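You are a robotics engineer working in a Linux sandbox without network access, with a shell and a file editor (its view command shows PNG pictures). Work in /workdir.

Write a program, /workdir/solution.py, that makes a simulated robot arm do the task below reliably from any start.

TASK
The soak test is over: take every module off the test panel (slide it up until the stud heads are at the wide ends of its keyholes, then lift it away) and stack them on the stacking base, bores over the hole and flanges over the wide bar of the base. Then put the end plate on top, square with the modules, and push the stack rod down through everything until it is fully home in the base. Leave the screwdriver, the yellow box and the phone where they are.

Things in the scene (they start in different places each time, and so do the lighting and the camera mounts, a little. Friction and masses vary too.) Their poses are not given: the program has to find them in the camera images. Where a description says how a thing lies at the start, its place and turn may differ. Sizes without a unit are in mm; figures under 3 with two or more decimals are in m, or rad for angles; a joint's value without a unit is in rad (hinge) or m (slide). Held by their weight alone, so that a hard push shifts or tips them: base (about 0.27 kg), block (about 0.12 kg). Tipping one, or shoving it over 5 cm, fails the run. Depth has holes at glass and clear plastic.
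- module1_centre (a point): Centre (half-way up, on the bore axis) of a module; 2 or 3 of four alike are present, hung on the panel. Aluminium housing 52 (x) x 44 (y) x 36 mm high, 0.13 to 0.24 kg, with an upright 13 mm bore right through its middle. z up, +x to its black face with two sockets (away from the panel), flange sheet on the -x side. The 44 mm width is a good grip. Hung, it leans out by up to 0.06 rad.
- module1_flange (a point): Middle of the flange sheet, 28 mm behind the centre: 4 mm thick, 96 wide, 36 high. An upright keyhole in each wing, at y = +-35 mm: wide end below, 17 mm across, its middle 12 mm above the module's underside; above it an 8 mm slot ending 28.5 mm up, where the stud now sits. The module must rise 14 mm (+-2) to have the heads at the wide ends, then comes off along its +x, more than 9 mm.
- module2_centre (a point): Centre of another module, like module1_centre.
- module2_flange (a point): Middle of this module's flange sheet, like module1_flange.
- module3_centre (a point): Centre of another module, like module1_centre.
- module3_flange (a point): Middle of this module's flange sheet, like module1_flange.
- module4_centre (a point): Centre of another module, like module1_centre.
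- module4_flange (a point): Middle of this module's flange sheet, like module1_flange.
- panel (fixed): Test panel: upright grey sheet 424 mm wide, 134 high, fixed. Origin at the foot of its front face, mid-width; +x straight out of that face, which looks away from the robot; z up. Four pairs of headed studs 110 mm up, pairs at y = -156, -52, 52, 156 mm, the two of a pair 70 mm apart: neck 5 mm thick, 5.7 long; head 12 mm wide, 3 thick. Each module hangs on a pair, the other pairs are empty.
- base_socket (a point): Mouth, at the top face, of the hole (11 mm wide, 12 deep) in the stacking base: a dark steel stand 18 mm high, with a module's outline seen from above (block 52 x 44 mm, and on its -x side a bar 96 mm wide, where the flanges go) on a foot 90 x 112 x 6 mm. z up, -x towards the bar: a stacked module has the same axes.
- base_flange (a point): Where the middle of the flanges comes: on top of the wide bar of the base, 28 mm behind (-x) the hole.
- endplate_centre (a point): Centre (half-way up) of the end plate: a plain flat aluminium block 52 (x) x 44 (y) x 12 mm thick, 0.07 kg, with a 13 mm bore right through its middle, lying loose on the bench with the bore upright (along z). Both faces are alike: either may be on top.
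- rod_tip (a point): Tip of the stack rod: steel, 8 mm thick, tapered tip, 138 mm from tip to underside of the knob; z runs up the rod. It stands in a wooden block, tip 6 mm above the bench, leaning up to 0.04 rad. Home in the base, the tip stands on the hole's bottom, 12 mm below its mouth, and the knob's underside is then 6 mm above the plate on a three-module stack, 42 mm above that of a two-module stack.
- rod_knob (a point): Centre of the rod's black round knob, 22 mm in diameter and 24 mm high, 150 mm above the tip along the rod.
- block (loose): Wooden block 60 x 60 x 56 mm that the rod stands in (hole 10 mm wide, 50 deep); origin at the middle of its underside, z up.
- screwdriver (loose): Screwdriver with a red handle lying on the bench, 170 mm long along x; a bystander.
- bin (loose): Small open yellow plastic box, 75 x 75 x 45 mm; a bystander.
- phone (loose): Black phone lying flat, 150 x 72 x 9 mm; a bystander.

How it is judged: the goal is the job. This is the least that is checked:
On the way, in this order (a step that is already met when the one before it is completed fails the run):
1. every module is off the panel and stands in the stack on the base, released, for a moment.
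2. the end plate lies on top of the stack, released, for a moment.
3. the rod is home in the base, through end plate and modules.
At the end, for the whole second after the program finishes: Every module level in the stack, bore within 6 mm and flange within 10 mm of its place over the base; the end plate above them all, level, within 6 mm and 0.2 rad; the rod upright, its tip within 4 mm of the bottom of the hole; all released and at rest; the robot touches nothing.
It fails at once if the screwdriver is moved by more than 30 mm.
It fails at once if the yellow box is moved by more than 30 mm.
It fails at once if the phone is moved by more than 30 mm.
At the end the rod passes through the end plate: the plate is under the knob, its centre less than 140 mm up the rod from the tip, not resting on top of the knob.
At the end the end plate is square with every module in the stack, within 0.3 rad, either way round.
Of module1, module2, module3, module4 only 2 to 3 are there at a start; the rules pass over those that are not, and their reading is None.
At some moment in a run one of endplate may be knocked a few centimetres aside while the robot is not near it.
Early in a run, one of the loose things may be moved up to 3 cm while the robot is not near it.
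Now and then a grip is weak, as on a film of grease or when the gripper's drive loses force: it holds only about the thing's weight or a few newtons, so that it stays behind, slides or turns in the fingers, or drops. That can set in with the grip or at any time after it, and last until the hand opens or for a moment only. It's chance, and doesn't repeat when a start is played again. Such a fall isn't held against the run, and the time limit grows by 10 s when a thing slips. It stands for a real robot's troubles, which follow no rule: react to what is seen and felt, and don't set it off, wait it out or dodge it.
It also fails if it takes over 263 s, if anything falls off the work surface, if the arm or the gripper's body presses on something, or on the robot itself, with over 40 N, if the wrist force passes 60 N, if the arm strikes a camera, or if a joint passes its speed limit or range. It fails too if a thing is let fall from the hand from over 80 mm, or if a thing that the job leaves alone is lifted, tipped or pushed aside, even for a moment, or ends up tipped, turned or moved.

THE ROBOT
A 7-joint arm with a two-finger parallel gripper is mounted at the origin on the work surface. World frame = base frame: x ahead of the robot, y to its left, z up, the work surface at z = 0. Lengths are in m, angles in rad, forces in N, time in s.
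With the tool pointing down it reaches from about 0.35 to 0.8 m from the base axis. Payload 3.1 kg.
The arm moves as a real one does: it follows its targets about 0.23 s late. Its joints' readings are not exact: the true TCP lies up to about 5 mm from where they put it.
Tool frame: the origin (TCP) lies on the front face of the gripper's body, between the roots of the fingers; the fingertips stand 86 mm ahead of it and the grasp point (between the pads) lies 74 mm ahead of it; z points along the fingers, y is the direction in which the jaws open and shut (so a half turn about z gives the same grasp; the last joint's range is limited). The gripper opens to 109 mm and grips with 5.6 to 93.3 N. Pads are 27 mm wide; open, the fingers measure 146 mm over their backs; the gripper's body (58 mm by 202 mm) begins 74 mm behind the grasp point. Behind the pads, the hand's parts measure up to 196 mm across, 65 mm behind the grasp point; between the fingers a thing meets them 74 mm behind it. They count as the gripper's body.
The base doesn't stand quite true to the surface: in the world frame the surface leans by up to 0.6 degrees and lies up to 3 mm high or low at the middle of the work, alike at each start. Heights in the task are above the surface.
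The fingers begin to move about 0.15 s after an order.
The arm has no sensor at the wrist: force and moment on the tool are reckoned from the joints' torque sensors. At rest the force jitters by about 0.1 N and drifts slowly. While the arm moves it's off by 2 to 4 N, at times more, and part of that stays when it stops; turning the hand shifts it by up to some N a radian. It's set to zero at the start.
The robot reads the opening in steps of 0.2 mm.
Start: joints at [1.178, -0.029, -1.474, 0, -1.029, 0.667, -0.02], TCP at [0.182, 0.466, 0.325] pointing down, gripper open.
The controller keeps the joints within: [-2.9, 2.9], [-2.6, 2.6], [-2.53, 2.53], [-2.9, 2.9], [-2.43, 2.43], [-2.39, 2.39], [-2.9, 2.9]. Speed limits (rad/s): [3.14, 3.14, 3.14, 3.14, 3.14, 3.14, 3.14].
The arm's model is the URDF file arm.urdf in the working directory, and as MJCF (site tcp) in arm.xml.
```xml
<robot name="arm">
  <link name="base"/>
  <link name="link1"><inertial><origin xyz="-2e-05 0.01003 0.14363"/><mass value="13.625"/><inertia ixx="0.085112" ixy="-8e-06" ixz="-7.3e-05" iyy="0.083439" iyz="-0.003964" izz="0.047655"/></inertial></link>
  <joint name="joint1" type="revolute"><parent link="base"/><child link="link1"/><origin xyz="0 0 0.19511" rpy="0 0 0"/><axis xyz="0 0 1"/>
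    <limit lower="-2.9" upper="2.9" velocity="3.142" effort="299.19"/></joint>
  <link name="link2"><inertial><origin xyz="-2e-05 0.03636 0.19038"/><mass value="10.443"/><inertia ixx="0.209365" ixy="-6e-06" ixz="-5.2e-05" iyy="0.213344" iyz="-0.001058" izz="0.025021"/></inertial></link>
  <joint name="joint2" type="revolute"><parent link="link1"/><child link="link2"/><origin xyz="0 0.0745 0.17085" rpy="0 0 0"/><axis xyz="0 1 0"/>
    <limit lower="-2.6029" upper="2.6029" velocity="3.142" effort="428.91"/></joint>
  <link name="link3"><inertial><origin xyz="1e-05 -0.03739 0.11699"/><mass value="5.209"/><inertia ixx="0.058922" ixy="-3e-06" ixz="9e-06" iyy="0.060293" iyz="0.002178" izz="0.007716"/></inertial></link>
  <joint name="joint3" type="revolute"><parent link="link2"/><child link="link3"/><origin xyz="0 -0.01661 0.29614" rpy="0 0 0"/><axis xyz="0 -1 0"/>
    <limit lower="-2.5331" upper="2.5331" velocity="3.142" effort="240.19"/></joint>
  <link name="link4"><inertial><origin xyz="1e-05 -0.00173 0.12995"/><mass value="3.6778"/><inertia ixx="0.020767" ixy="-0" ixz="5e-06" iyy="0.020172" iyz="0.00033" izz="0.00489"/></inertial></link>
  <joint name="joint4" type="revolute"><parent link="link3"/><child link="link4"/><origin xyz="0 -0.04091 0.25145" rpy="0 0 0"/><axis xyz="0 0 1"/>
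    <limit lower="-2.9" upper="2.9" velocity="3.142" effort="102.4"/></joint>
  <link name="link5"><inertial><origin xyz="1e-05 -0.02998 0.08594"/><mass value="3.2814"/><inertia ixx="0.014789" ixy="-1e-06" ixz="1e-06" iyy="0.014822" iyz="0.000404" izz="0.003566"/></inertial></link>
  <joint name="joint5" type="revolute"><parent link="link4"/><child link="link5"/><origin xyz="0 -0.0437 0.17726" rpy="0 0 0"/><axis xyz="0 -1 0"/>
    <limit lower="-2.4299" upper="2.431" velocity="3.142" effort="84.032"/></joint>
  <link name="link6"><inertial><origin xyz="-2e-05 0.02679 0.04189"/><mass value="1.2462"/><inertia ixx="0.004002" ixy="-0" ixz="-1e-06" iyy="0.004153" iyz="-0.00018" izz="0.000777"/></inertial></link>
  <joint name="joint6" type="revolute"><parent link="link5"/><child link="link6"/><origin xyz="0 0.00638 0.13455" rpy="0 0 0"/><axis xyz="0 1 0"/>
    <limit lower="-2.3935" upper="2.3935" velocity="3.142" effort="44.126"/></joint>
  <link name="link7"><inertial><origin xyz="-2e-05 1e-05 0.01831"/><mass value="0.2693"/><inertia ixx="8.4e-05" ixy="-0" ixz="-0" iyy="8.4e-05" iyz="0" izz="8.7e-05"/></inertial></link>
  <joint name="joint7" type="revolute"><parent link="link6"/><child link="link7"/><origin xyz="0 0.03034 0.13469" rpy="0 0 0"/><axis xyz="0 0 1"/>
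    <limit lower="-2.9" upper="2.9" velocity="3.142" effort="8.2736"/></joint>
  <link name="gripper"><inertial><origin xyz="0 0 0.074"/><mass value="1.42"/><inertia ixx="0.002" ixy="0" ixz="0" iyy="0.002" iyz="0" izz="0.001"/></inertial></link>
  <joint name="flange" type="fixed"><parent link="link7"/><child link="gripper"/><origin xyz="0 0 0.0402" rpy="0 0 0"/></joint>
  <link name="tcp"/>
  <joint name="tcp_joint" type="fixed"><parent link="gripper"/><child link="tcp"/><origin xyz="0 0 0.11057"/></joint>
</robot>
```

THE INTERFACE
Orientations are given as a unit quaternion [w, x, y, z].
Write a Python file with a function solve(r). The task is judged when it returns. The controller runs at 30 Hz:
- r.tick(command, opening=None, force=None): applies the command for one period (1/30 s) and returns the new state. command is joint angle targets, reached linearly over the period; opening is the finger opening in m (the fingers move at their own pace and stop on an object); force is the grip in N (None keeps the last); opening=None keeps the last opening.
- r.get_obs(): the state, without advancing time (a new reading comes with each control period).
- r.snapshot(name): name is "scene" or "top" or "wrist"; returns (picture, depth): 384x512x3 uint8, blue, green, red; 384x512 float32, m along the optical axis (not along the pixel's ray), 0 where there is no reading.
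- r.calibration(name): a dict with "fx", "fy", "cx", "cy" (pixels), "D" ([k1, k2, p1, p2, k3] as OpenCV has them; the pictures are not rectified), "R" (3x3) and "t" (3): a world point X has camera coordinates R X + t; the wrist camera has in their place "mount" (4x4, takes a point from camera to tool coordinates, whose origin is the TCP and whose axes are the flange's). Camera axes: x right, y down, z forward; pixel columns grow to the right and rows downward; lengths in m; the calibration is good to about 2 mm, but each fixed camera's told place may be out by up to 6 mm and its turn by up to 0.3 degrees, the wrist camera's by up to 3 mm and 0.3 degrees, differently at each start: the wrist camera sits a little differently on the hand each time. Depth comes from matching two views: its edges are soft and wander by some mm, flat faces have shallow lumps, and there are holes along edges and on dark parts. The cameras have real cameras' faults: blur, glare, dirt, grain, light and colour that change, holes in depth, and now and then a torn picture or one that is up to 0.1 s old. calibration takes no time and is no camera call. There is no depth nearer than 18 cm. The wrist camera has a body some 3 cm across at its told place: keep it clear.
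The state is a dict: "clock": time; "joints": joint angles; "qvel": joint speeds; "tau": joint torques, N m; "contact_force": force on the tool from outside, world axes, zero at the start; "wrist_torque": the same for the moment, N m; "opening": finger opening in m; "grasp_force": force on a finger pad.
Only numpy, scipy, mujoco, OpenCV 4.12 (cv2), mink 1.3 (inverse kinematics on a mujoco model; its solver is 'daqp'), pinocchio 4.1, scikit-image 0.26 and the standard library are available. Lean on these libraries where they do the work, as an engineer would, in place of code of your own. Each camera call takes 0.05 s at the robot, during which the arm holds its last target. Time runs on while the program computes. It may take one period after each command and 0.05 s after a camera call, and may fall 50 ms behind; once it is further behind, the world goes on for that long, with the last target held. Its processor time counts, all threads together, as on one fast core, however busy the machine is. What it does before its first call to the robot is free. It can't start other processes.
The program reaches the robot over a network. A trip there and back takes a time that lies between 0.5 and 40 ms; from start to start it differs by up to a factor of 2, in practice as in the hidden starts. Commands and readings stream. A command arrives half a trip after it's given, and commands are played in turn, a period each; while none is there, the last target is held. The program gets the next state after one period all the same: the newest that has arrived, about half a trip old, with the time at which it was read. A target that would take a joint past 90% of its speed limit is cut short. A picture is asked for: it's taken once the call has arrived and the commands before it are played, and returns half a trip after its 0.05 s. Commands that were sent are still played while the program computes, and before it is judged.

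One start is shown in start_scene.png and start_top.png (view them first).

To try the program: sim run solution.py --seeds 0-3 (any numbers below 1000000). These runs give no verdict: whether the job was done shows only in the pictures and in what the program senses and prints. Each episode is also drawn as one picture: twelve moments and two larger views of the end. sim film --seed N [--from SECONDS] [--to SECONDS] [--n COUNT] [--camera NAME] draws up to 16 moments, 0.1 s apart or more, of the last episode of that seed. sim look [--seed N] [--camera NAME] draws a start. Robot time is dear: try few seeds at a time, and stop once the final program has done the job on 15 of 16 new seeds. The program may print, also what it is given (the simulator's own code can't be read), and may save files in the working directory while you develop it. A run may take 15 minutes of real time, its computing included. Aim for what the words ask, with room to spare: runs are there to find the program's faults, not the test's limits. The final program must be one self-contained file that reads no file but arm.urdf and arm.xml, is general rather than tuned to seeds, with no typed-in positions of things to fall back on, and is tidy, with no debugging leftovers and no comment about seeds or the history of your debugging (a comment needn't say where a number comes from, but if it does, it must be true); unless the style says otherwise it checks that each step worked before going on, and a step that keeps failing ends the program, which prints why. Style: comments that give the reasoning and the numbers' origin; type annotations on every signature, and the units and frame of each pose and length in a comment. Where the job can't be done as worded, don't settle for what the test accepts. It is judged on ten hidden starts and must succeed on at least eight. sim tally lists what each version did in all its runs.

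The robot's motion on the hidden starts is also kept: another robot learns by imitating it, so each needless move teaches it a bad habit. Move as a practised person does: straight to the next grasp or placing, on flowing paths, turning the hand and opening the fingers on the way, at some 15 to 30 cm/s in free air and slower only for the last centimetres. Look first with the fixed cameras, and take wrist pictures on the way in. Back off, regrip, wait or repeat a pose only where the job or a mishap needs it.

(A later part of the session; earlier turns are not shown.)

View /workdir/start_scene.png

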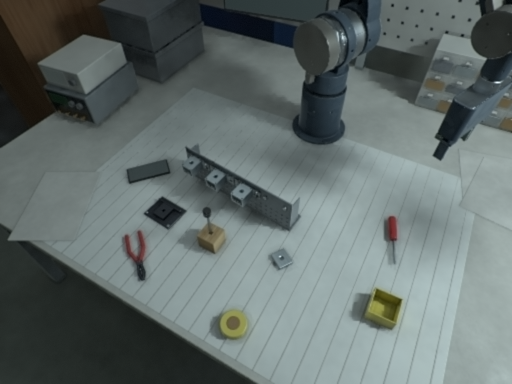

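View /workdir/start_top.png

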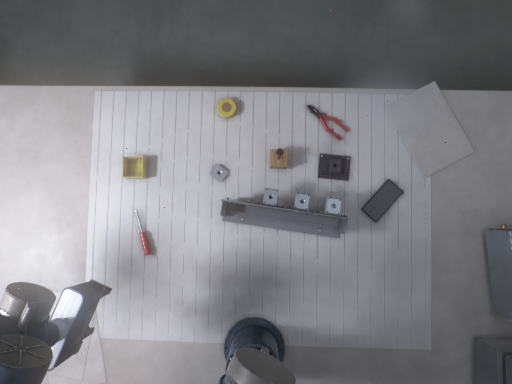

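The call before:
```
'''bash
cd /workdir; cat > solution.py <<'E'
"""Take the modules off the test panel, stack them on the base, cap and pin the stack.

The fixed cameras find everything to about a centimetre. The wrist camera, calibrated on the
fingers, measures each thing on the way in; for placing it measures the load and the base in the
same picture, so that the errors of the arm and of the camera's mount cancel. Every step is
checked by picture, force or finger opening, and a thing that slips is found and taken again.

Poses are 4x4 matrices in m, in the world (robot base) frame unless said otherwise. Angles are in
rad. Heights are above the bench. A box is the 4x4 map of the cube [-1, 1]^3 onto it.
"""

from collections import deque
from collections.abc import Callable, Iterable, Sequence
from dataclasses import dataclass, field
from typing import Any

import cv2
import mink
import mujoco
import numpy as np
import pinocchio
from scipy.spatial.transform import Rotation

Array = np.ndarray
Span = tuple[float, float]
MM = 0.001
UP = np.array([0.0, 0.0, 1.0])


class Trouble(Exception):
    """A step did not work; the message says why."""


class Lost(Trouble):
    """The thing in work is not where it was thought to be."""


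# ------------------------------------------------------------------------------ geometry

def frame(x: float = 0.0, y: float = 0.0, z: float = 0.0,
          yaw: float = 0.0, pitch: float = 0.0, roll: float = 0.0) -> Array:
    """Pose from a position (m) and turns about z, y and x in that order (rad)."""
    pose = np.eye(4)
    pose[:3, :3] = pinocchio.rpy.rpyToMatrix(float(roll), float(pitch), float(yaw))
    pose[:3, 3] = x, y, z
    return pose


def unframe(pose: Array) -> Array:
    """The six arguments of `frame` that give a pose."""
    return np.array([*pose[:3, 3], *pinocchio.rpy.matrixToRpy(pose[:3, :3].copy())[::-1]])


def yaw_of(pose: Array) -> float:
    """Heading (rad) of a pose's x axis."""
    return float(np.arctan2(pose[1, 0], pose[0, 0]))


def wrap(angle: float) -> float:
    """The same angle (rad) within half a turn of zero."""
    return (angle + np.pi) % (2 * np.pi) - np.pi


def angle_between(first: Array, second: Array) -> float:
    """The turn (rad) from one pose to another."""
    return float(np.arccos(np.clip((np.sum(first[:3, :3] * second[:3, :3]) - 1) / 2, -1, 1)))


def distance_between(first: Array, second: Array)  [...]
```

        self.state = self.robot.tick(self.target.q, self.opening, self.grip_force)
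        self.idle_force += self.force * PERIOD

    def arrived(self, tolerance: float) -> bool:
        """Whether the queue has run out and the hand is within `tolerance` (m) of its end."""
        return not self.queue and distance_between(self.hand, self.end) < tolerance

    def look(self) -> tuple[View, Array]:
        """A wrist picture, and the world pose of the hand when it was taken."""
        before = self.state
        shot = self.robot.snapshot("wrist")
        self.state = self.robot.get_obs()
        # Pictures taken on the move showed that they date from the start of the camera's 0.05 s.
        share = 1 - 0.05 / max(self.state["clock"] - before["clock"], 0.05)
        hand = self.hand_at(before["joints"] + share * (self.state["joints"] - before["joints"]))
        return View(shot, self.lens, hand @ self.mount), hand

    def calibrate_camera(self) -> None:
        """Correct the wrist camera's place on the hand by where it sees the fingers."""
        view, hand = self.look()
        fit = fit_edges(view, lambda eye: finger_edges(self.state["opening"]), hand, (2, 2, 2, 0, 0, 0),
                        hand @ hand_screens(self.opening)[-1:])
        if fit.support < 0.6:
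            raise Trouble("the wrist camera does not show the fingers")
        self.mount = np.linalg.inv(fit.pose) @ view.pose


# ------------------------------------------------------------------------------ the job

HOVER = 55 * MM  # how far short of first contact a journey ends and the straight way in begins
MARGIN = 22 * MM  # kept from everything on a journey; rounding a corner uses up some of it
SPARE = 24 * MM  # the jaws open this much wider than the thing
BUMP = 28.0  # N: a new force that stops any move; the limits are 40 and 60 N
ATTEMPTS = 6  # for each thing


@dataclass
class Move:
    """How a thing is to be held, and where it is to go."""

    grip: Grip
    turn: float = 0.0  # rad about z on the stack
    spot: Array | None = None  # or else a world pose on the bench, to take it again from there
    cost: float = np.inf  # in rad of turning


class Job:
    """What the robot knows of the bench, and the steps of the work."""

    def __init__(self, robot: Any, arm: Arm) -> None:
        self.arm = arm
        arm.calibrate_camera()
        views = [self.fixed_view(robot, name) for name in ("top", "scene")]
        # World poses: the foot of the panel's face, the base's socket, the middle of the block's top.
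        self.panel = find_panel(views[1])
        self.modules = find_modules(views, self.panel)
        self.base = find_base(views, np.concatenate([self.panel @ PANEL_BOXES, *(m.boxes for m in self.modules)]))
        self.block = find_block(views)
        self.plate = find_plate(views, np.concatenate([self.panel @ PANEL_BOXES, self.base @ BASE_BOXES]))
        self.rod = Thing(ROD, views[0].level(*self.block[:2, 3], 156 * MM, yaw_of(self.base)), 156 * MM, parked=True)
        self.clutter = np.empty((0, 4, 4))  # world boxes of other things, as last seen from the wrist
        self.spots: list[Array] = []  # world frames on bare bench, as last seen from the wrist
        self.stack: list[Thing] = []  # what is in place, from the bottom
        self.held: Thing | None = None
        self.in_hand = np.eye(4)  # the held thing in the hand frame
        self.move = Move(MODULE.grips[0])  # for the thing in work

    @staticmethod
    def fixed_view(robot: Any, name: str) -> View:
        """A fixed camera's view. Its heights are out by up to 10 mm, while the bench is within
        3 mm of z = 0 at the middle of the work, so the camera is moved to put it there."""
        calibration, shot = robot.calibration(name), robot.snapshot(name)
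        lens, world_in_camera = Lens(calibration), np.eye(4)
        world_in_camera[:3] = np.column_stack([calibration["R"], calibration["t"]])
        told = View(shot, lens, np.linalg.inv(world_in_camera))
        return View(shot, lens, shifted(told.pose, told.height_of(np.array([0.55, 0.0, 0.0])) * UP))

    # ---- what is where

    def obstacles(self, *without: Thing | None) -> Array:
        """World boxes of everything known to stand on the bench, but for some things."""
        things = [thing for thing in (*self.modules, self.plate, self.rod) if thing not in without]
        return np.concatenate([self.panel @ PANEL_BOXES, [self.block @ BLOCK_BOX], self.base @ BASE_BOXES,
                               *(thing.boxes for thing in things)])

    def bench(self, height: float, over: Array) -> Array:
        """The bench as one world box, lying `height` (m) under a world pose."""
        level = shifted(self.base, (over - self.base)[:3, 3])
        return (level @ frame(z=-height) @ BENCH_BOX)[None]

    def seat(self, thing: Thing, turn: float = 0.0) -> Array:
        """World pose that a thing is to have on the stack as it stands."""
        if thing.kind is ROD:  # the tip is 150 mm under the knob's centre and goes 12 mm into the base
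            return self.base @ frame(z=138 * MM, yaw=turn)
        return self.base @ frame(z=len(self.stack) * 36 * MM + thing.kind.top, yaw=turn)

    def screens(self, hand: Array, *things: Thing) -> Array:
        """World boxes that block the wrist camera: the hand at a world pose, its load, some things."""
        load = [hand @ self.in_hand @ self.held.kind.boxes] if self.held else []
        return np.concatenate([hand @ hand_screens(self.arm.state["opening"]), *load,
                               *(thing.boxes for thing in things)])

    def best_fit(self, view: View, model: Model, starts: Iterable[Array], spread: Sequence[float],
                 screens: Array) -> Array | None:
        """The world pose from the first of `starts` that gives a sure fit, or else the best fair one."""
        fits = []
        for start in starts:
            self.step()  # the arm keeps going between the pieces of the computing
            fits.append(fit_edges(view, model, start, spread, screens))
            if fits[-1].support > 0.65:
                return fits[-1].pose
        best = max(fits, key=lambda fit: fit.score)
        return best.pose if best.support > SUPPORT else None

    def move_base(self, pose: Array) -> None:
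        """Take a new world pose for the base, and for the stack with it."""
        for thing in self.stack:
            thing.pose = pose @ np.linalg.inv(self.base) @ thing.pose
        self.base = pose

    def see_base(self, view: View, hand: Array, *on_it: Thing) -> bool:
        """Find the base in a wrist picture; it may have been moved by 3 cm."""
        def starts() -> Iterable[Array]:
            """Where it was, then where the picture has its dark foot."""
            yield view.level(*self.base[:2, 3], 18 * MM, yaw_of(self.base))
            plan = Plan(view, self.base[:2, 3], 6 * MM, 0.12, 2.5 * MM)
            blocked = hidden(plan.points().reshape(-1, 3), view.eye, screens).reshape(plan.size, -1)
            evidence = np.where(blocked, 0, (plan.darkness() + np.sign(plan.surface())) / 2)
            foot, _ = plan.match(evidence, (90, 112), yaw_of(self.base) + np.arange(-0.4, 0.41, 0.08))
            yield foot @ SOCKET_ON_FOOT

        screens = self.screens(hand, *self.stack, *on_it)
        pose = self.best_fit(view, base_edges, starts(), (2.5, 2.5, 0, 0, 0, 30), screens)
        if pose is not None:
            self.move_base(pose)
        return pose is not None

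    def see_resting(self, view: View, hand: Array, thing: Thing) -> bool:
        """Find a thing near where it is thought to rest, at the same height and lean."""
        hanging = thing.kind is MODULE and thing.parked

        def starts() -> Iterable[Array]:
            """Level frames: where it was, then where depth has a top of its size."""
            yaw = yaw_of(thing.pose @ np.linalg.inv(thing.lean))
            yield view.level(*thing.pose[:2, 3], thing.height, yaw)
            if thing.kind is not ROD and thing.lean[2, 2] > 0.99:
                loose = thing.kind is PLATE  # it may have been knocked aside and spun
                plan = Plan(view, thing.pose[:2, 3], thing.height + thing.kind.top, 0.11 if loose else 0.055, 2 * MM)
                turns = np.arange(-1.5, 1.6, 0.15) if loose else (0.0,) if hanging else np.arange(-0.3, 0.31, 0.1)
                face, _ = plan.match(plan.surface(), (52, 44), yaw + np.array(turns), bore=13)
                for quarter in (0.0, np.pi / 2) if loose else (0.0,):
                    yield face @ frame(z=-thing.kind.top, yaw=quarter)

        spread = (2.5, 2.5, 0, 0, 10, 20) if hanging else (2.5, 2.5, 0, 0, 0, 50)
        stand = self.best_fit(view, rebased(thing.kind.edges, thing.lean), starts(), spread,
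                              self.screens(hand, *(other for other in self.stack if thing.kind is ROD)))
        if stand is None:
            return False
        if hanging:  # what corrects one module's place corrects the panel's and the others'
            slot = min(SLOTS, key=lambda y: abs((np.linalg.inv(self.panel) @ stand)[1, 3] - y))
            panel = view.level(*stand[:2, 3], HUNG_AT[2, 3], yaw_of(stand)) @ np.linalg.inv(frame(y=slot) @ HUNG_AT)
            for module in self.modules:
                if module.parked:
                    module.pose = panel @ np.linalg.inv(self.panel) @ module.pose
            self.panel = panel
        thing.pose = stand @ thing.lean
        return True

    def see_parked_rod(self, view: View, hand: Array) -> bool:
        """Find the rod in its block, which may have been moved by 3 cm."""
        def starts() -> Iterable[Array]:
            """Where the block was, then where depth has its top."""
            yield view.level(*self.block[:2, 3], 56 * MM, yaw_of(self.block))
            plan = Plan(view, self.block[:2, 3], 56 * MM, 0.09, 2 * MM)
            yield plan.match(plan.surface(), (60, 60), np.arange(0, np.pi / 2, 0.13))[0]

        block = self.best_fit(view, block_edges, starts(), (2.5, 2.5, 0, 0, 0, 50), self.screens(hand))
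        if block is None:
            return False
        # Leaning, the rod touches the 50 mm hole at both ends, so its axis crosses the hole's
        # middle, 125 mm under the knob's centre.
        pivot = view.level(*carry(block, -25 * MM * UP)[:2], 31 * MM, yaw_of(self.base))
        swung = self.best_fit(view, rebased(rod_edges, frame(z=125 * MM)), [pivot], (0, 0, 0, 25, 25, 0),
                              np.concatenate([self.screens(hand), [block @ BLOCK_BOX]]))
        if swung is not None:
            self.block, self.rod.pose, self.rod.height = block, swung @ frame(z=125 * MM), 156 * MM
        return swung is not None

    def see_clutter(self, view: View, hand: Array, *without: Thing) -> list[Array]:
        """Note the other things in a wrist picture; returns their clusters of world points (m)."""
        clusters = strays(view, np.concatenate([self.obstacles(*without), hand @ hand_boxes(self.arm.state["opening"])]))
        self.clutter = np.reshape([box_around(view, points) for points in clusters], (-1, 4, 4))
        return clusters

    def fit_load(self, view: View, hand: Array, start: Array, spread: Sequence[float]) -> Fit:
        """Fit the held thing from a pose in the hand frame, with a spread along and about the
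        hand's axes. The result too is in the hand frame."""
        self.step()
        fit = fit_edges(view, rebased(self.held.kind.edges, start), hand, spread,
                        hand @ hand_screens(self.arm.state["opening"]))
        return Fit(np.linalg.inv(hand) @ fit.pose @ start, fit.support, fit.score)

    def see_load(self, view: View, hand: Array) -> bool:
        """Check how the held thing sits in the fingers; False if it has slid or turned in them."""
        if self.held.kind is ROD:  # its round knob doesn't fix its lean, so that is always measured
            pose, count = fit_shaft(view, hand @ self.in_hand)
            if not count:
                pose, _ = max((fit_shaft(view, hand @ self.in_hand @ frame(pitch=swing))
                               for swing in sorted(np.arange(-7, 8) * 0.13, key=abs)), key=lambda fit: fit[1])
            self.in_hand = np.linalg.inv(hand) @ pose
        # Any slip shifts it in the picture; 2 mm down the fingers looks like 1 mm sideways.
        fit = self.fit_load(view, hand, self.in_hand, (1.5, 0.7, 0, 0, 0, 0))
        if fit.support > SUPPORT and abs((fit.pose - self.in_hand)[0, 3]) < 0.9 * MM:
            return True
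        # Flat pads let it slide along them and turn about the jaws' axis, and nothing else.
        pitches = (0.0,) if self.held.kind is ROD else (0.0, 0.25, -0.25, 0.5, -0.5)
        self.arm.queue.clear()
        best = fit
        for start in (frame(z=-drop * MM, pitch=pitch) @ self.in_hand for pitch in pitches for drop in (0, 7, 14)):
            spread = (0.5, 0.3, 3, 0, 0, 0) if self.held.kind is ROD else (2, 0.3, 3, 0, 80, 0)
            best = max(best, self.fit_load(view, hand, start, spread), key=lambda option: option.score)
            if best.support > 0.7 and best is not fit:
                break
        if best.support > SUPPORT:
            self.in_hand = best.pose
        return False

    # ---- moving

    def step(self) -> None:
        """Play one period, and watch for a bump or a lost load."""
        self.arm.tick()
        if np.linalg.norm(self.arm.force) > BUMP:
            self.arm.halt()
            raise Trouble("the hand bumped into something")
        if self.held and self.arm.state["opening"] < self.move.grip.width - 4 * MM:
            self.held.pose, self.held = self.arm.hand @ self.in_hand, None
            raise Lost("it slipped out of the fingers")

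    def play(self, until: Callable[[], bool], patience: float = 1.0) -> None:
        """Go on until a condition holds, or for at most `patience` (s) after the queue ran out."""
        while not until() and patience > 0:
            patience -= PERIOD * (not self.arm.queue)
            self.step()

    def feel_down(self, limit: float, until: Callable[[], bool]) -> bool:
        """Go on until a condition holds or, which returns True, the hand is pushed up by `limit` (N)."""
        self.play(lambda: until() or self.arm.force[2] > limit)
        if self.arm.force[2] <= limit:
            return False
        self.arm.halt()
        return True

    def travel(self, goal: Array) -> None:
        """Queue the way to a world pose of the hand: straight in plan, turning on the way, and in
        height like a string pulled taut over what stands between."""
        start, end = coordinates(self.arm.end), coordinates(goal)
        length = np.linalg.norm((end - start)[:3]) + 0.1 * np.linalg.norm((end - start)[3:])
        share = np.linspace(0, 1, 4 + int(length / 0.018))
        way = start + np.outer(share, end - start)
        moving = hand_boxes(max(self.arm.opening, self.move.grip.width))
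        if self.held:
            moving = np.concatenate([moving, self.in_hand @ self.held.kind.boxes])
        fixed = [self.obstacles(self.held), self.clutter, self.bench(18 * MM, self.base)]
        if self.rod.parked and self.plate not in self.stack:  # it may have been moved since it was seen
            fixed.append([self.rod.pose @ box((-35, 35), (-35, 35), (-156, 12))])
        moving = np.array([frame(*waypoint) for waypoint in way])[:, None] @ moving
        axes, apart, extent = separations(moving[:, :, None], np.concatenate(fixed))
        gap = (np.abs(apart) - extent).max(axis=-1)
        # Where an end of the way is tighter than the margin, the room only has to grow from there.
        along = (share * length)[:, None, None]
        need = np.minimum(MARGIN, np.minimum(gap[0] + 0.08 * along, gap[-1] + 0.08 * (length - along)) - 1 * MM)
        rise = np.where(axes[..., 2] > 0.3, (need[..., None] + extent - apart) / (axes[..., 2] + 1e-9), np.inf)
        rise = np.where(gap < need, rise.min(axis=-1), 0).max(axis=(1, 2))
        floor = np.where(rise > 0, way[:, 2] + rise, -np.inf)
        way[1:-1, 2] = np.max([way[1:-1, 2], floor[:-2], floor[1:-1], floor[2:]], axis=0)
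        i, corners = 0, []
        while i < len(way) - 1:
            i += 1 + int(np.argmax((way[i + 1:, 2] - way[i, 2]) / (share[i + 1:] - share[i])))
            corners.append(frame(*way[i]))
        self.arm.route(np.array(corners), FAST)

    def home_in(self, goal: Callable[[], tuple[Array, Array]], see: Callable[[View, Array], bool], mouth: float,
                legs: Sequence[tuple[float, float]]) -> bool:
        """Travel to a goal and start down the straight way into it, steering by wrist pictures;
        False if they don't show it. `goal` gives the hand's world pose and the direction it comes
        from, as `see` last left them. Contact can begin `mouth` (m) before it. `legs` are the way
        in: (m before the goal, m/s)."""
        def before(distance: float) -> Array:
            """World pose of the hand `distance` (m) before the goal."""
            pose, axis = goal()
            return shifted(pose, distance * axis)

        def errors(hand: Array) -> tuple[float, float]:
            """How far (m) a world pose of the hand is before the goal, and how far off the way
            in; a turn counts by what it does 10 cm from the grasp point."""
            pose, axis = goal()
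            offset = (hand - pose)[:3, 3]
            return offset @ axis, np.linalg.norm(np.cross(offset, axis)) + 0.1 * angle_between(hand, pose)

        def within(distance: float, off: float) -> bool:
            """Whether the hand's two errors are under some limits (m)."""
            return bool(np.less(errors(self.arm.hand), (distance, off)).all())

        def go_in() -> None:
            """Queue the rest of the way in."""
            distance, _ = errors(self.arm.end)
            for end, speed in legs:
                if end < distance:
                    self.arm.route(before(end), speed)

        def look(tries: int) -> bool:
            """Take pictures until one shows the goal, and drop the way in, which is out of date."""
            for _ in range(tries):
                seen = see(*self.arm.look())
                self.arm.queue.clear()
                if seen:
                    return True
            return False

        hover = mouth + HOVER
        for _ in range(3):
            self.travel(before(hover))
            go_in()
            self.play(lambda: within(hover + 10 * MM, 5 * MM))
            if not look(3):
                return False
            distance, off = errors(self.arm.end)
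            if off < 18 * MM:
                break
            hover = max(distance, mouth + 35 * MM)  # it has been moved: go over, and look again
        self.arm.route(before(max(distance - off / 2, mouth + 10 * MM)), 1.5 * NEAR)
        go_in()
        # The second picture is the sharp one: the hand now moves only along the way in, so the
        # moment at which it was taken matters little.
        self.play(lambda: within(mouth + 24 * MM, 1 * MM) or within(mouth + 16 * MM, np.inf))
        look(2)
        distance, off = errors(self.arm.end)
        if off > 4 * MM:  # too much to make up on the move
            self.arm.route(before(max(distance, mouth + 12 * MM)), NEAR)
            self.play(lambda: self.arm.arrived(2 * MM))
        else:
            self.arm.route(before(distance - 1 * MM), NEAR)
        go_in()
        return True

    # ---- choosing

    def rests(self) -> list[tuple[Array, float]]:
        """World poses on bare bench, with their costs (rad), in which a module may be set down to
        take it anew: upright, or else on its flange, from where it can be stood up."""
        upright = [(frame(z=18 * MM, yaw=yaw_of(self.base) + yaw), 6.0) for yaw in np.arange(-2, 3) * 0.8]
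        on_flange = [(frame(z=30 * MM, yaw=yaw, pitch=-np.pi / 2), 10.0) for yaw in np.arange(8) * np.pi / 4]
        return [(spot @ pose, cost) for spot in self.spots for pose, cost in (*upright, *on_flange)]

    def choose(self, thing: Thing) -> Move:
        """The move with the least turning of the hand and enough room at both ends. A thing that
        is held keeps its grip and goes onto the bench."""
        places = [] if self.held else [(self.seat(thing, turn), 0.0, turn, None) for turn in thing.kind.turns]
        if thing.kind is MODULE and not thing.parked:
            places += [(pose, cost, 0.0, pose) for pose, cost in self.rests()]
        now, options = coordinates(self.arm.end), []
        for grip in [self.move.grip] if self.held else thing.kind.grips:
            pick = self.arm.end if self.held else thing.pose @ grip.hand
            for pose, cost, turn, spot in places:
                place = pose @ grip.hand
                if min(pick[2, 2], place[2, 2]) > 0.4:  # the hand slants by 66 degrees at most
                    way = np.array([now, coordinates(pick), coordinates(place)])
                    turning = np.linalg.norm(np.diff(way[:, 3:], axis=0), axis=1).sum()
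                    options.append((Move(grip, turn, spot, cost + grip.cost + turning), pick, place))
        around = np.concatenate([self.obstacles(thing, *self.stack), self.clutter])
        under = np.concatenate([self.bench(thing.height, thing.pose), *(other.boxes for other in self.stack)])
        best = Move(self.move.grip)
        for move, pick, place in sorted(options, key=lambda option: option[0].cost):
            if move.cost >= best.cost:
                break
            boxes = hand_boxes(move.grip.width + SPARE)
            # The fingers are meant to come close to things, so they only need to miss them; the
            # rest of the hand should have 16 mm, as the fixed cameras' picture may be out by half that.
            gaps = np.concatenate([room(hand @ boxes[2:], around) for hand in (pick, place)])
            fingers = min(room(pick @ boxes[:2], np.concatenate([around, under])).min(), room(pick @ boxes[2:], under).min(),
                          room(place @ boxes, self.bench(18 * MM, self.base)).min() + 3 * MM)
            move.cost += np.sum((np.maximum(16 * MM - gaps, 0) / (6 * MM)) ** 2) + 20 * (min(fingers, gaps.min()) < 0)
            plain = min(pick[2, 2], place[2, 2]) > 0.99 and max(abs(yaw_of(pick)), abs(yaw_of(place))) < 1.8
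            if move.cost < best.cost and (plain or (self.arm.reaches(pick) and self.arm.reaches(place))):
                best = move
        if np.isinf(best.cost):
            raise Trouble("the hand has no way to take it and put it down")
        return best

    # ---- the steps

    def pick(self, thing: Thing) -> None:
        """Go to a thing and close the fingers on it."""
        def plan() -> None:
            """Settle the move, and open the fingers for it on the way."""
            self.move = self.choose(thing)
            self.arm.opening = self.move.grip.width + SPARE

        def goal() -> tuple[Array, Array]:
            """The grasp, reached along the fingers."""
            hand = thing.pose @ self.move.grip.hand
            return hand, hand[:3, 2]

        def see(view: View, hand: Array) -> bool:
            """Find the thing. While the fingers are still clear of it, another move may suit better."""
            if not (self.see_parked_rod(view, hand) if thing is self.rod and thing.parked
                    else self.see_resting(view, hand, thing)):
                return False
            if distance_between(hand, goal()[0]) > mouth + 35 * MM and thing.kind is not ROD:
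                if not thing.parked:
                    self.step()
                    self.see_clutter(view, hand)
                self.step()
                plan()
            return True

        plan()
        # The fingertips, 12 mm ahead of the grasp point, draw level with the thing here.
        mouth = 12 * MM + max(part[2, 3] + np.abs(part[2, :3]).sum()
                              for part in np.linalg.inv(self.move.grip.hand) @ thing.kind.boxes)
        hanging = thing.kind is MODULE and thing.parked  # nothing is near under the fingertips
        legs = [(0.0, NEAR)] if hanging else [(mouth + 28 * MM, NEAR), (3 * MM, CLOSE), (0.0, 1.5 * CREEP)]
        if not self.home_in(goal, see, mouth, legs):
            raise Lost("the wrist camera does not show it where it should be")
        # The fingers take 0.3 s to arrive, so they may start while the hand settles.
        if self.feel_down(8.0, lambda: self.arm.arrived(3 * MM)) and distance_between(self.arm.hand, goal()[0]) > 5 * MM:
            raise Lost("the fingers landed on something")
        width = self.move.grip.width
        self.arm.opening, self.arm.grip_force = 0.0, thing.kind.force
        self.play(lambda: self.arm.state["grasp_force"] > 0.7 * thing.kind.force, patience=1.0)
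        if self.arm.state["grasp_force"] < 0.5 * thing.kind.force:
            raise Lost("the grip does not build up")
        if abs(self.arm.state["opening"] - width) > 2.5 * MM:
            raise Lost(f"the fingers closed to {self.arm.state['opening'] / MM:.0f} mm, not {width / MM:.0f}")
        # The pads centre it and turn it square. Along them it stays as it was found, but for the
        # height, which this picture at rest tells better than those taken on the move.
        view, hand = self.arm.look()
        found = shifted(goal()[0], (thing.height - view.height_of(thing.pose[:3, 3])) * UP)
        x, _, z, _, pitch, _ = unframe(np.linalg.inv(hand) @ found)
        self.held, self.in_hand = thing, frame(x, 0.0, z, pitch=pitch) @ np.linalg.inv(self.move.grip.hand)
        fit = self.fit_load(view, hand, self.in_hand, (1.0, 0.5, 0, 0, 0, 0))
        if fit.support > SUPPORT:
            self.in_hand = fit.pose

    def unhook(self, module: Thing) -> None:
        """Slide the held module up to the wide ends of its keyholes and draw it off the studs."""
        hung, (out, _, up) = self.arm.end, self.panel[:3, :3].T
        # Leaning, it gains 0.8 mm of play between panel and stud heads on the way up; take half.
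        raised = shifted(hung, (14 * MM + HUNG_AT[2, 3] - module.height) * up + 0.4 * MM * out)
        try:
            self.arm.route(raised, 0.05)
            self.play(lambda: self.arm.arrived(0.8 * MM))
            if not self.see_load(*self.arm.look()):
                raise Trouble("it did not rise with the fingers")
            self.arm.route(shifted(raised, 22 * MM * out), 0.06)  # the heads stand 9 mm out
            self.play(lambda: not self.arm.queue)
        except Trouble:
            if self.held:  # hang it back, so that it can be let go
                self.arm.route(raised, CLOSE)
                self.arm.route(hung, 1.5 * CREEP)
                self.feel_down(5.0, lambda: self.arm.arrived(1 * MM))
                self.let_go()
            raise
        module.parked = False

    def lift(self, thing: Thing) -> None:
        """Free the held thing from where it rests; the journey flows on from there."""
        if thing.kind is MODULE and thing.parked:
            self.unhook(thing)
        elif thing.parked:  # draw the rod from its block, bringing it upright so that it doesn't bind
            upright = self.block @ frame(z=168 * MM, yaw=yaw_of(thing.pose) - yaw_of(self.block))
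            self.arm.route(upright @ np.linalg.inv(self.in_hand), 0.12)
            self.play(lambda: not self.arm.queue)
            thing.parked = False
        else:
            self.arm.route(shifted(self.arm.end, 15 * MM * UP), 1.5 * NEAR)

    def place(self, thing: Thing, nudge: Array) -> None:
        """Carry the held thing to its place, moved by `nudge` (world, m), and lower it until it
        is felt to rest there."""
        def goal() -> tuple[Array, Array]:
            """The hand with the thing in its place, reached square to the bench."""
            pose = self.seat(thing, self.move.turn) if self.move.spot is None else self.move.spot
            return shifted(pose, nudge) @ np.linalg.inv(self.in_hand), self.base[:3, 2]

        def see(view: View, hand: Array) -> bool:
            """Measure the load and the base, or else the stack's top, in one picture."""
            self.see_load(view, hand)
            if self.move.spot is not None:
                return True
            if not self.see_base(view, hand):
                if not self.stack:
                    return False
                top, was = self.stack[-1], self.stack[-1].pose
                if not self.see_resting(view, hand, top):
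                    return False
                shift, top.pose = (top.pose - was)[:3, 3], was
                self.move_base(shifted(self.base, shift))
            if thing.kind is MODULE and room(goal()[0] @ hand_boxes(self.move.grip.width + SPARE)[2:],
                                             self.obstacles(thing, *self.stack)).min() < 1 * MM:
                print("module: no room for the hand at the base in this grip; it is set down for another")
                self.arm.queue.clear()
                self.see_clutter(view, hand)
                self.spots = bare_spots(view, hand[:3, 3])
                self.move = self.choose(thing)
            return True

        if thing.kind is ROD:
            # Slowly into the plate's bore and onto the hole's bottom. A snag in between makes the
            # knob slide in its light grip.
            mouth = (len(self.modules) * 36 + 24) * MM
            legs, limit = [(mouth + 28 * MM, NEAR), (mouth + 6 * MM, CLOSE), (mouth - 6 * MM, 2 * CREEP),
                           (16 * MM, CLOSE), (4 * MM, 2 * CREEP), (-8 * MM, CREEP)], 7.0
        else:
            mouth, legs, limit = 0.0, [(28 * MM, NEAR), (5 * MM, CLOSE), (-8 * MM, CREEP)], 4.0
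        if not self.home_in(goal, see, mouth, legs):
            raise Trouble("the wrist camera does not show the base")
        self.feel_down(limit, lambda: self.arm.arrived(1 * MM))
        short = (self.arm.hand - goal()[0])[2, 3]
        if short > 5 * MM:
            raise Trouble(f"it stopped {short / MM:.0f} mm above its place")
        thing.pose = self.arm.hand @ self.in_hand
        if self.move.spot is None:
            thing.height, thing.lean = 18 * MM + (np.linalg.inv(self.base) @ self.seat(thing))[2, 3], frame()
        elif self.move.spot[2, 2] > 0.5:
            thing.height, thing.lean = 18 * MM, frame()
        else:
            thing.height, thing.lean = 30 * MM, frame(pitch=-np.pi / 2)

    def let_go(self) -> None:
        """Open the fingers and start back along them; returns once the hand is on its way."""
        self.held = None
        self.arm.opening = max(self.move.grip.width + SPARE, self.arm.state["opening"] + 6 * MM)
        opened = min(self.arm.state["opening"] + 2 * MM, self.arm.opening - 1 * MM)
        self.play(lambda: self.arm.state["opening"] > opened)
        start = self.arm.end
        self.arm.route(start @ frame(z=60 * MM), 0.16)
        self.play(lambda: distance_between(self.arm.hand, start) > 15 * MM)

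    def seated(self, thing: Thing) -> bool:
        """Whether wrist pictures show a released thing well on its seat."""
        for _ in range(3):
            view, hand = self.arm.look()
            self.see_base(view, hand, thing)
            seat = self.seat(thing)
            top = Plan(view, seat[:2, 3], view.height_of(seat[:3, 3]) + thing.kind.top,
                       7 * MM if thing.kind is ROD else 20 * MM, 1 * MM)
            heights = top.draw(view.heights)
            if (thing.kind is ROD or self.see_resting(view, hand, thing)) and np.isfinite(heights).mean() > 0.15:
                break
        else:
            raise Lost("it is not to be seen on the stack")
        proud = np.nanmedian(heights) - top.height
        if thing.kind is ROD:
            print(f"rod: knob {proud / MM:+.1f} mm from its height at home")
            if abs(proud) > 2.5 * MM:
                raise Lost("it is not home")
            return True
        x, y = (np.linalg.inv(seat) @ thing.pose)[:2, 3]
        turn = min(angle_between(thing.pose, self.seat(thing, turn)) for turn in thing.kind.turns)
        print(f"{thing.kind.name}: {x / MM:+.1f}, {y / MM:+.1f} mm from the hole, {turn:.3f} rad askew, "
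              f"top {proud / MM:+.1f} mm")
        if abs(proud) > 3 * MM:
            raise Lost("it does not lie flat on the stack")
        return np.hypot(x, y) < 2.3 * MM and turn < 0.08  # the 13 mm bores leave the 8 mm rod 2.5 mm a side

    # ---- mishaps

    def search(self, thing: Thing) -> None:
        """Look down over where a thing was last known, then to the sides and beyond (a rod may
        roll), until it is recognised however it lies."""
        self.arm.opening = 100 * MM  # the fingers then hide least
        x, y = thing.pose[:2, 3]
        for dx, dy in ((0.0, 0.0), (0.0, 0.2), (0.12, 0.0), (0.0, -0.2), (-0.15, 0.0)):
            over = np.array([x + dx - 0.02, y + dy])
            over *= np.clip(np.linalg.norm(over), 0.38, 0.74) / np.linalg.norm(over)
            self.travel(frame(*over, 0.21, yaw_of(self.panel)))
            self.play(lambda: self.arm.arrived(0.5 * MM))
            view, hand = self.arm.look()
            if distance_between(hand, self.base) < 0.3:
                self.see_base(view, hand)
            clusters = self.see_clutter(view, hand, thing)
            fits = [fit for points in clusters if (fit := recognise(view, thing.kind, points, self.screens(hand)))]
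            if fits:
                self.note_rest(view, thing, max(fits, key=lambda fit: fit.score).pose)
                self.see_clutter(view, hand)
                self.spots = bare_spots(view, thing.pose[:3, 3])
                return
        raise Trouble(f"the {thing.kind.name} is nowhere to be seen")

    def note_rest(self, view: View, thing: Thing, pose: Array) -> None:
        """Take the world pose in which a thing has been found, naming its axes as the grips do."""
        if thing.kind is PLATE and pose[2, 2] < 0:  # both faces are alike
            pose = pose @ frame(roll=np.pi)
        if thing.kind is ROD:  # x up if it lies, and as the base's if it stands
            along = np.linalg.inv(pose)[:3, :3] @ (self.base[:3, 0] if pose[2, 2] > 0.9 else view.normal)
            pose = pose @ frame(yaw=np.arctan2(along[1], along[0]))
            thing.parked = bool(inside(carry(pose, -140 * MM * UP), (self.block @ BLOCK_BOX)[None]))
        thing.pose, thing.height = pose, float(view.height_of(pose[:3, 3]))
        thing.lean = np.linalg.inv(view.level(*pose[:2, 3], thing.height, yaw_of(pose))) @ pose
        if thing.kind is MODULE:
            thing.parked = thing.height > 85 * MM and (np.linalg.inv(self.panel) @ pose)[0, 3] < 45 * MM and any(
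                distance_between(pose, self.panel @ frame(y=slot) @ HUNG_AT) < 20 * MM for slot in SLOTS)
            if thing.parked and abs(thing.height - HUNG_AT[2, 3]) < 3 * MM:
                thing.height, thing.lean = HUNG_AT[2, 3], HUNG_LEAN
        if thing.lean[2, 2] > 0.998 and not thing.parked:  # level, as far as can be told
            thing.lean = frame()
        print(f"{thing.kind.name}: found {thing.height / MM:.0f} mm up, "
              f"tilted by {np.arccos(np.clip(thing.lean[2, 2], -1, 1)):.2f} rad")

    def find_again(self, thing: Thing) -> bool:
        """Find a lost thing and see that it has not upset the stack; True if it is on its seat."""
        self.arm.queue.clear()
        self.let_go()
        self.search(thing)
        if distance_between(thing.pose, self.seat(thing)) < 4 * MM and thing.lean[2, 2] > 0.99:
            return self.seated(thing)
        if self.stack and 60 * MM < np.linalg.norm((thing.pose - self.base)[:2, 3]) < 150 * MM and thing.kind is not ROD:
            top = self.stack.pop()
            self.deliver(top, check_first=True)
        return False

    # ---- the whole

    def deliver(self, thing: Thing, check_first: bool = False) -> None:
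        """Bring one thing onto the stack, trying again if a step fails."""
        lost, stalls = False, 0
        for _ in range(ATTEMPTS):
            try:
                done = self.find_again(thing) if lost else check_first and self.seated(thing)
                lost = check_first = False
                if not done:
                    if self.held:
                        self.arm.route(shifted(self.arm.end, 15 * MM * UP), NEAR)
                    else:
                        self.pick(thing)
                        self.lift(thing)
                    # A rod that keeps stopping short is tried 2 mm to each side in turn.
                    nudge = frame(yaw=stalls * np.pi / 2)[:3, 0] * 2 * MM * (thing.kind is ROD and stalls > 1)
                    self.place(thing, nudge)
                    self.let_go()
                    done = self.move.spot is None and self.seated(thing)
                if done:
                    self.stack.append(thing)
                    self.clutter, self.spots = self.clutter[:0], []
                    return
            except Trouble as trouble:
                print(f"{thing.kind.name}: {trouble}")
                stalls += self.held is not None
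                lost, check_first = self.held is None and (lost or not thing.parked or isinstance(trouble, Lost)), False
        raise GiveUp(f"the {thing.kind.name} could not be stacked in {ATTEMPTS} tries")

    def run(self) -> None:
        """Stack the modules, cap them with the end plate and pin them with the rod."""
        while left := [module for module in self.modules if module not in self.stack]:
            # Nearest first, unless another one hangs where the hand will need room at the base.
            self.deliver(min(left, key=lambda m: self.choose(m).cost + distance_between(m.pose, self.arm.end)))
        self.deliver(self.plate)
        self.deliver(self.rod)
        self.play(lambda: self.arm.arrived(1 * MM))


def solve(r: Any) -> None:
    """Do the task with the robot `r`, or print why it was given up."""
    cv2.setNumThreads(1)  # all threads' processor time counts, so more of them gain nothing
    arm = Arm(r, mujoco.MjModel.from_xml_path("arm.xml"))
    for _ in range(3):  # a picture may be torn
        try:
            job = Job(r, arm)
            break
        except Trouble as trouble:
            print(f"first look: {trouble}")
    else:
        print("giving up: the things cannot be found")
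        return
    try:
        job.run()
        print("done: the stack is built and the rod is home")
    except (Trouble, GiveUp) as trouble:
        arm.halt()
        print(f"giving up: {trouble}")
E
cat > /tmp/e.py <<'E'
import sys; sys.path.insert(0,'/workdir/dev'); from ed import edit
edit(('''

# ------------------------------------------------------------------------------ geometry''','''

class GiveUp(Exception):
    """Trying again has not helped."""


# ------------------------------------------------------------------------------ geometry'''))
edit(("'pick unhook draw_rod place let_go check see see_load see_base feel_down recover'","'pick unhook lift place let_go seated see_resting see_parked_rod see_load see_base feel_down search choose'"),
("r=r if isinstance(r,(bool,float)) else None)","r=r if isinstance(r,(bool,float)) else (r.grip.hand,r.turn,r.spot,r.cost) if isinstance(r,Move) else None,clutter=self.clutter)"),f='/workdir/dev/tail.py')
edit(("'pick unhook draw_rod place let_go check recover'","'pick lift place let_go seated search'"),f='/workdir/dev/show.py')
E
python3 /tmp/e.py
cat > dev/t10.py <<'E'
exec(open('/workdir/dev/lib.py').read())
class Fake:
    def __init__(s,d): s.d=d
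    def get_obs(s): return s.d['obs']
    def calibration(s,n): return s.d[n+'_cal']
    def snapshot(s,n): return s.d[n][0]
model=mujoco.MjModel.from_xml_path('arm.xml')
def gap(j,t,m):
    b=hand_boxes(m.grip.width+SPARE); a=j.obstacles(t,*j.stack)
    return [round(room(h@b[2:],a).min()*1e3) for h in (t.pose@m.grip.hand,j.seat(t,m.turn)@m.grip.hand)]
def desc(j,t,m):
    u=unframe(m.grip.hand); return f"z{u[2]*1e3:.0f} y{u[3]:.1f} p{u[4]:.2f} c{m.cost:.1f} {gap(j,t,m)}"
rng=np.random.default_rng(0); bad=0
for k in range(28):
    r=Fake(pickle.load(open(f'data/fix_{k}.pkl','rb'))); arm=Arm(r,model); t0=time.time(); j=Job(r,arm); s=[]; t1=time.time()
    while left:=[m for m in j.modules if m not in j.stack]:
        t=min(left,key=lambda m:j.choose(m).cost+distance_between(m.pose,arm.end)); m=j.choose(t)
        if m.grip is not MODULE.grips[0] or min(gap(j,t,m))<16: s.append(desc(j,t,m))
        t.pose=j.seat(t); t.parked=False; j.stack.append(t); h=t.pose@m.grip.hand@frame(z=.06); arm.recent[:]=coordinates(h); arm.solve(arm.target,h,20)
    t2=time.time(); m=j.choose(j.plate); t3=time.time(); p0=j.plate.pose; worst=[]
    s.append('plate '+desc(j,j.plate,m))
    for i in range(12):
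        a=rng.uniform(0,6.28); j.plate.pose=shifted(p0,.04*np.array([np.cos(a),np.sin(a),0]))@frame(yaw=rng.uniform(0,3.14))
        if room(j.plate.boxes,j.obstacles(j.plate)).min()<0: continue
        m=j.choose(j.plate); worst.append((round(m.cost),min(gap(j,j.plate,m))))
    print(k,s,max(worst),sum(w[0]>20 for w in worst),'t %.2f %.3f'%(t1-t0,t3-t2))
E
python3 dev/t10.py
```

```text
0 ['plate z8 y0.0 p-0.00 c1.4 [68, 62]'] (3, 54) 0 t 1.16 0.008
1 ['plate z8 y0.0 p-0.00 c0.1 [16, 75]'] (23, 12) 2 t 1.00 0.008
2 ['plate z14 y3.1 p0.60 c3.1 [14, 116]'] (30, 4) 1 t 1.02 0.105
3 ['z2 y0.0 p0.55 c2.6 [37, 13]', 'z2 y0.0 p-0.00 c0.7 [35, 14]', 'plate z8 y0.0 p-0.00 c0.5 [50, 72]'] (4, 10) 0 t 0.98 0.008
4 ['z12 y0.0 p-0.00 c0.9 [15, 128]', 'plate z8 y-1.6 p0.00 c1.9 [94, 85]'] (2, 128) 0 t 0.88 0.008
5 ['plate z8 y0.0 p-0.00 c0.0 [81, 122]'] (2, 77) 0 t 0.96 0.009
6 ['plate z8 y0.0 p-0.00 c0.4 [69, 147]'] (2, 93) 0 t 0.89 0.006
7 ['plate z8 y-1.6 p0.00 c1.9 [61, 62]'] (2, 66) 0 t 0.80 0.007
8 ['z2 y0.0 p0.30 c3.3 [42, 23]', 'z2 y0.0 p-0.00 c1.6 [35, 15]', 'plate z13 y0.0 p0.40 c1.3 [23, 56]'] (2, 36) 0 t 0.86 0.064
9 ['plate z8 y3.1 p-0.00 c0.2 [30, 79]'] (3, 29) 0 t 0.96 0.007
10 ['plate z8 y-1.6 p0.00 c1.9 [21, 98]'] (3, 19) 0 t 0.81 0.010
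11 ['plate z13 y-1.6 p0.40 c2.8 [21, 71]'] (29, 4) 1 t 0.86 0.081
12 ['plate z8 y-1.6 p0.00 c1.9 [22, 83]'] (24, 13) 1 t 0.93 0.007
13 ['plate z8 y0.0 p-0.00 c2.6 [24, 95]'] (5, 7) 0 t 0.78 0.035
14 ['plate z8 y3.1 p-0.00 c0.3 [24, 85]'] (3, 30) 0 t 0.86 0.010
15 ['plate z8 y0.0 p-0.00 c1.3 [83, 83]'] (2, 74) 0 t 0.96 0.007
16 ['plate z8 y3.1 p-0.00 c1.4 [61, 93]'] (2, 61) 0 t 0.78 0.006
17 ['plate z8 y0.0 p-0.00 c0.5 [61, 118]'] (2, 71) 0 t 0.78 0.007
18 ['plate z8 y3.1 p-0.00 c1.7 [74, 78]'] (2, 78) 0 t 0.84 0.008
19 ['plate z8 y0.0 p-0.00 c0.2 [69, 51]'] (2, 51) 0 t 0.76 0.007
20 ['plate z8 y-1.6 p0.00 c1.9 [57, 98]'] (3, 42) 0 t 0.86 0.036
21 ['z12 y0.0 p-0.00 c2.1 [17, 20]', 'plate z8 y3.1 p-0.00 c1.9 [96, 73]'] (2, 73) 0 t 0.77 0.008
22 ['plate z11 y-1.6 p-0.20 c2.4 [24, 39]'] (22, 24) 1 t 0.92 0.039
23 ['plate z8 y-1.6 p0.00 c1.9 [47, 107]'] (2, 107) 0 t 0.89 0.007
24 ['plate z8 y-1.6 p0.00 c1.9 [80, 80]'] (2, 98) 0 t 0.91 0.007
25 ['plate z8 y0.0 p-0.00 c0.2 [61, 80]'] (3, 54) 0 t 0.84 0.007
26 ['plate z8 y0.0 p-0.00 c0.2 [25, 137]'] (2, 92) 0 t 0.92 0.010
27 ['plate z8 y-1.6 p0.00 c1.9 [61, 50]'] (2, 50) 0 t 0.89 0.008
```

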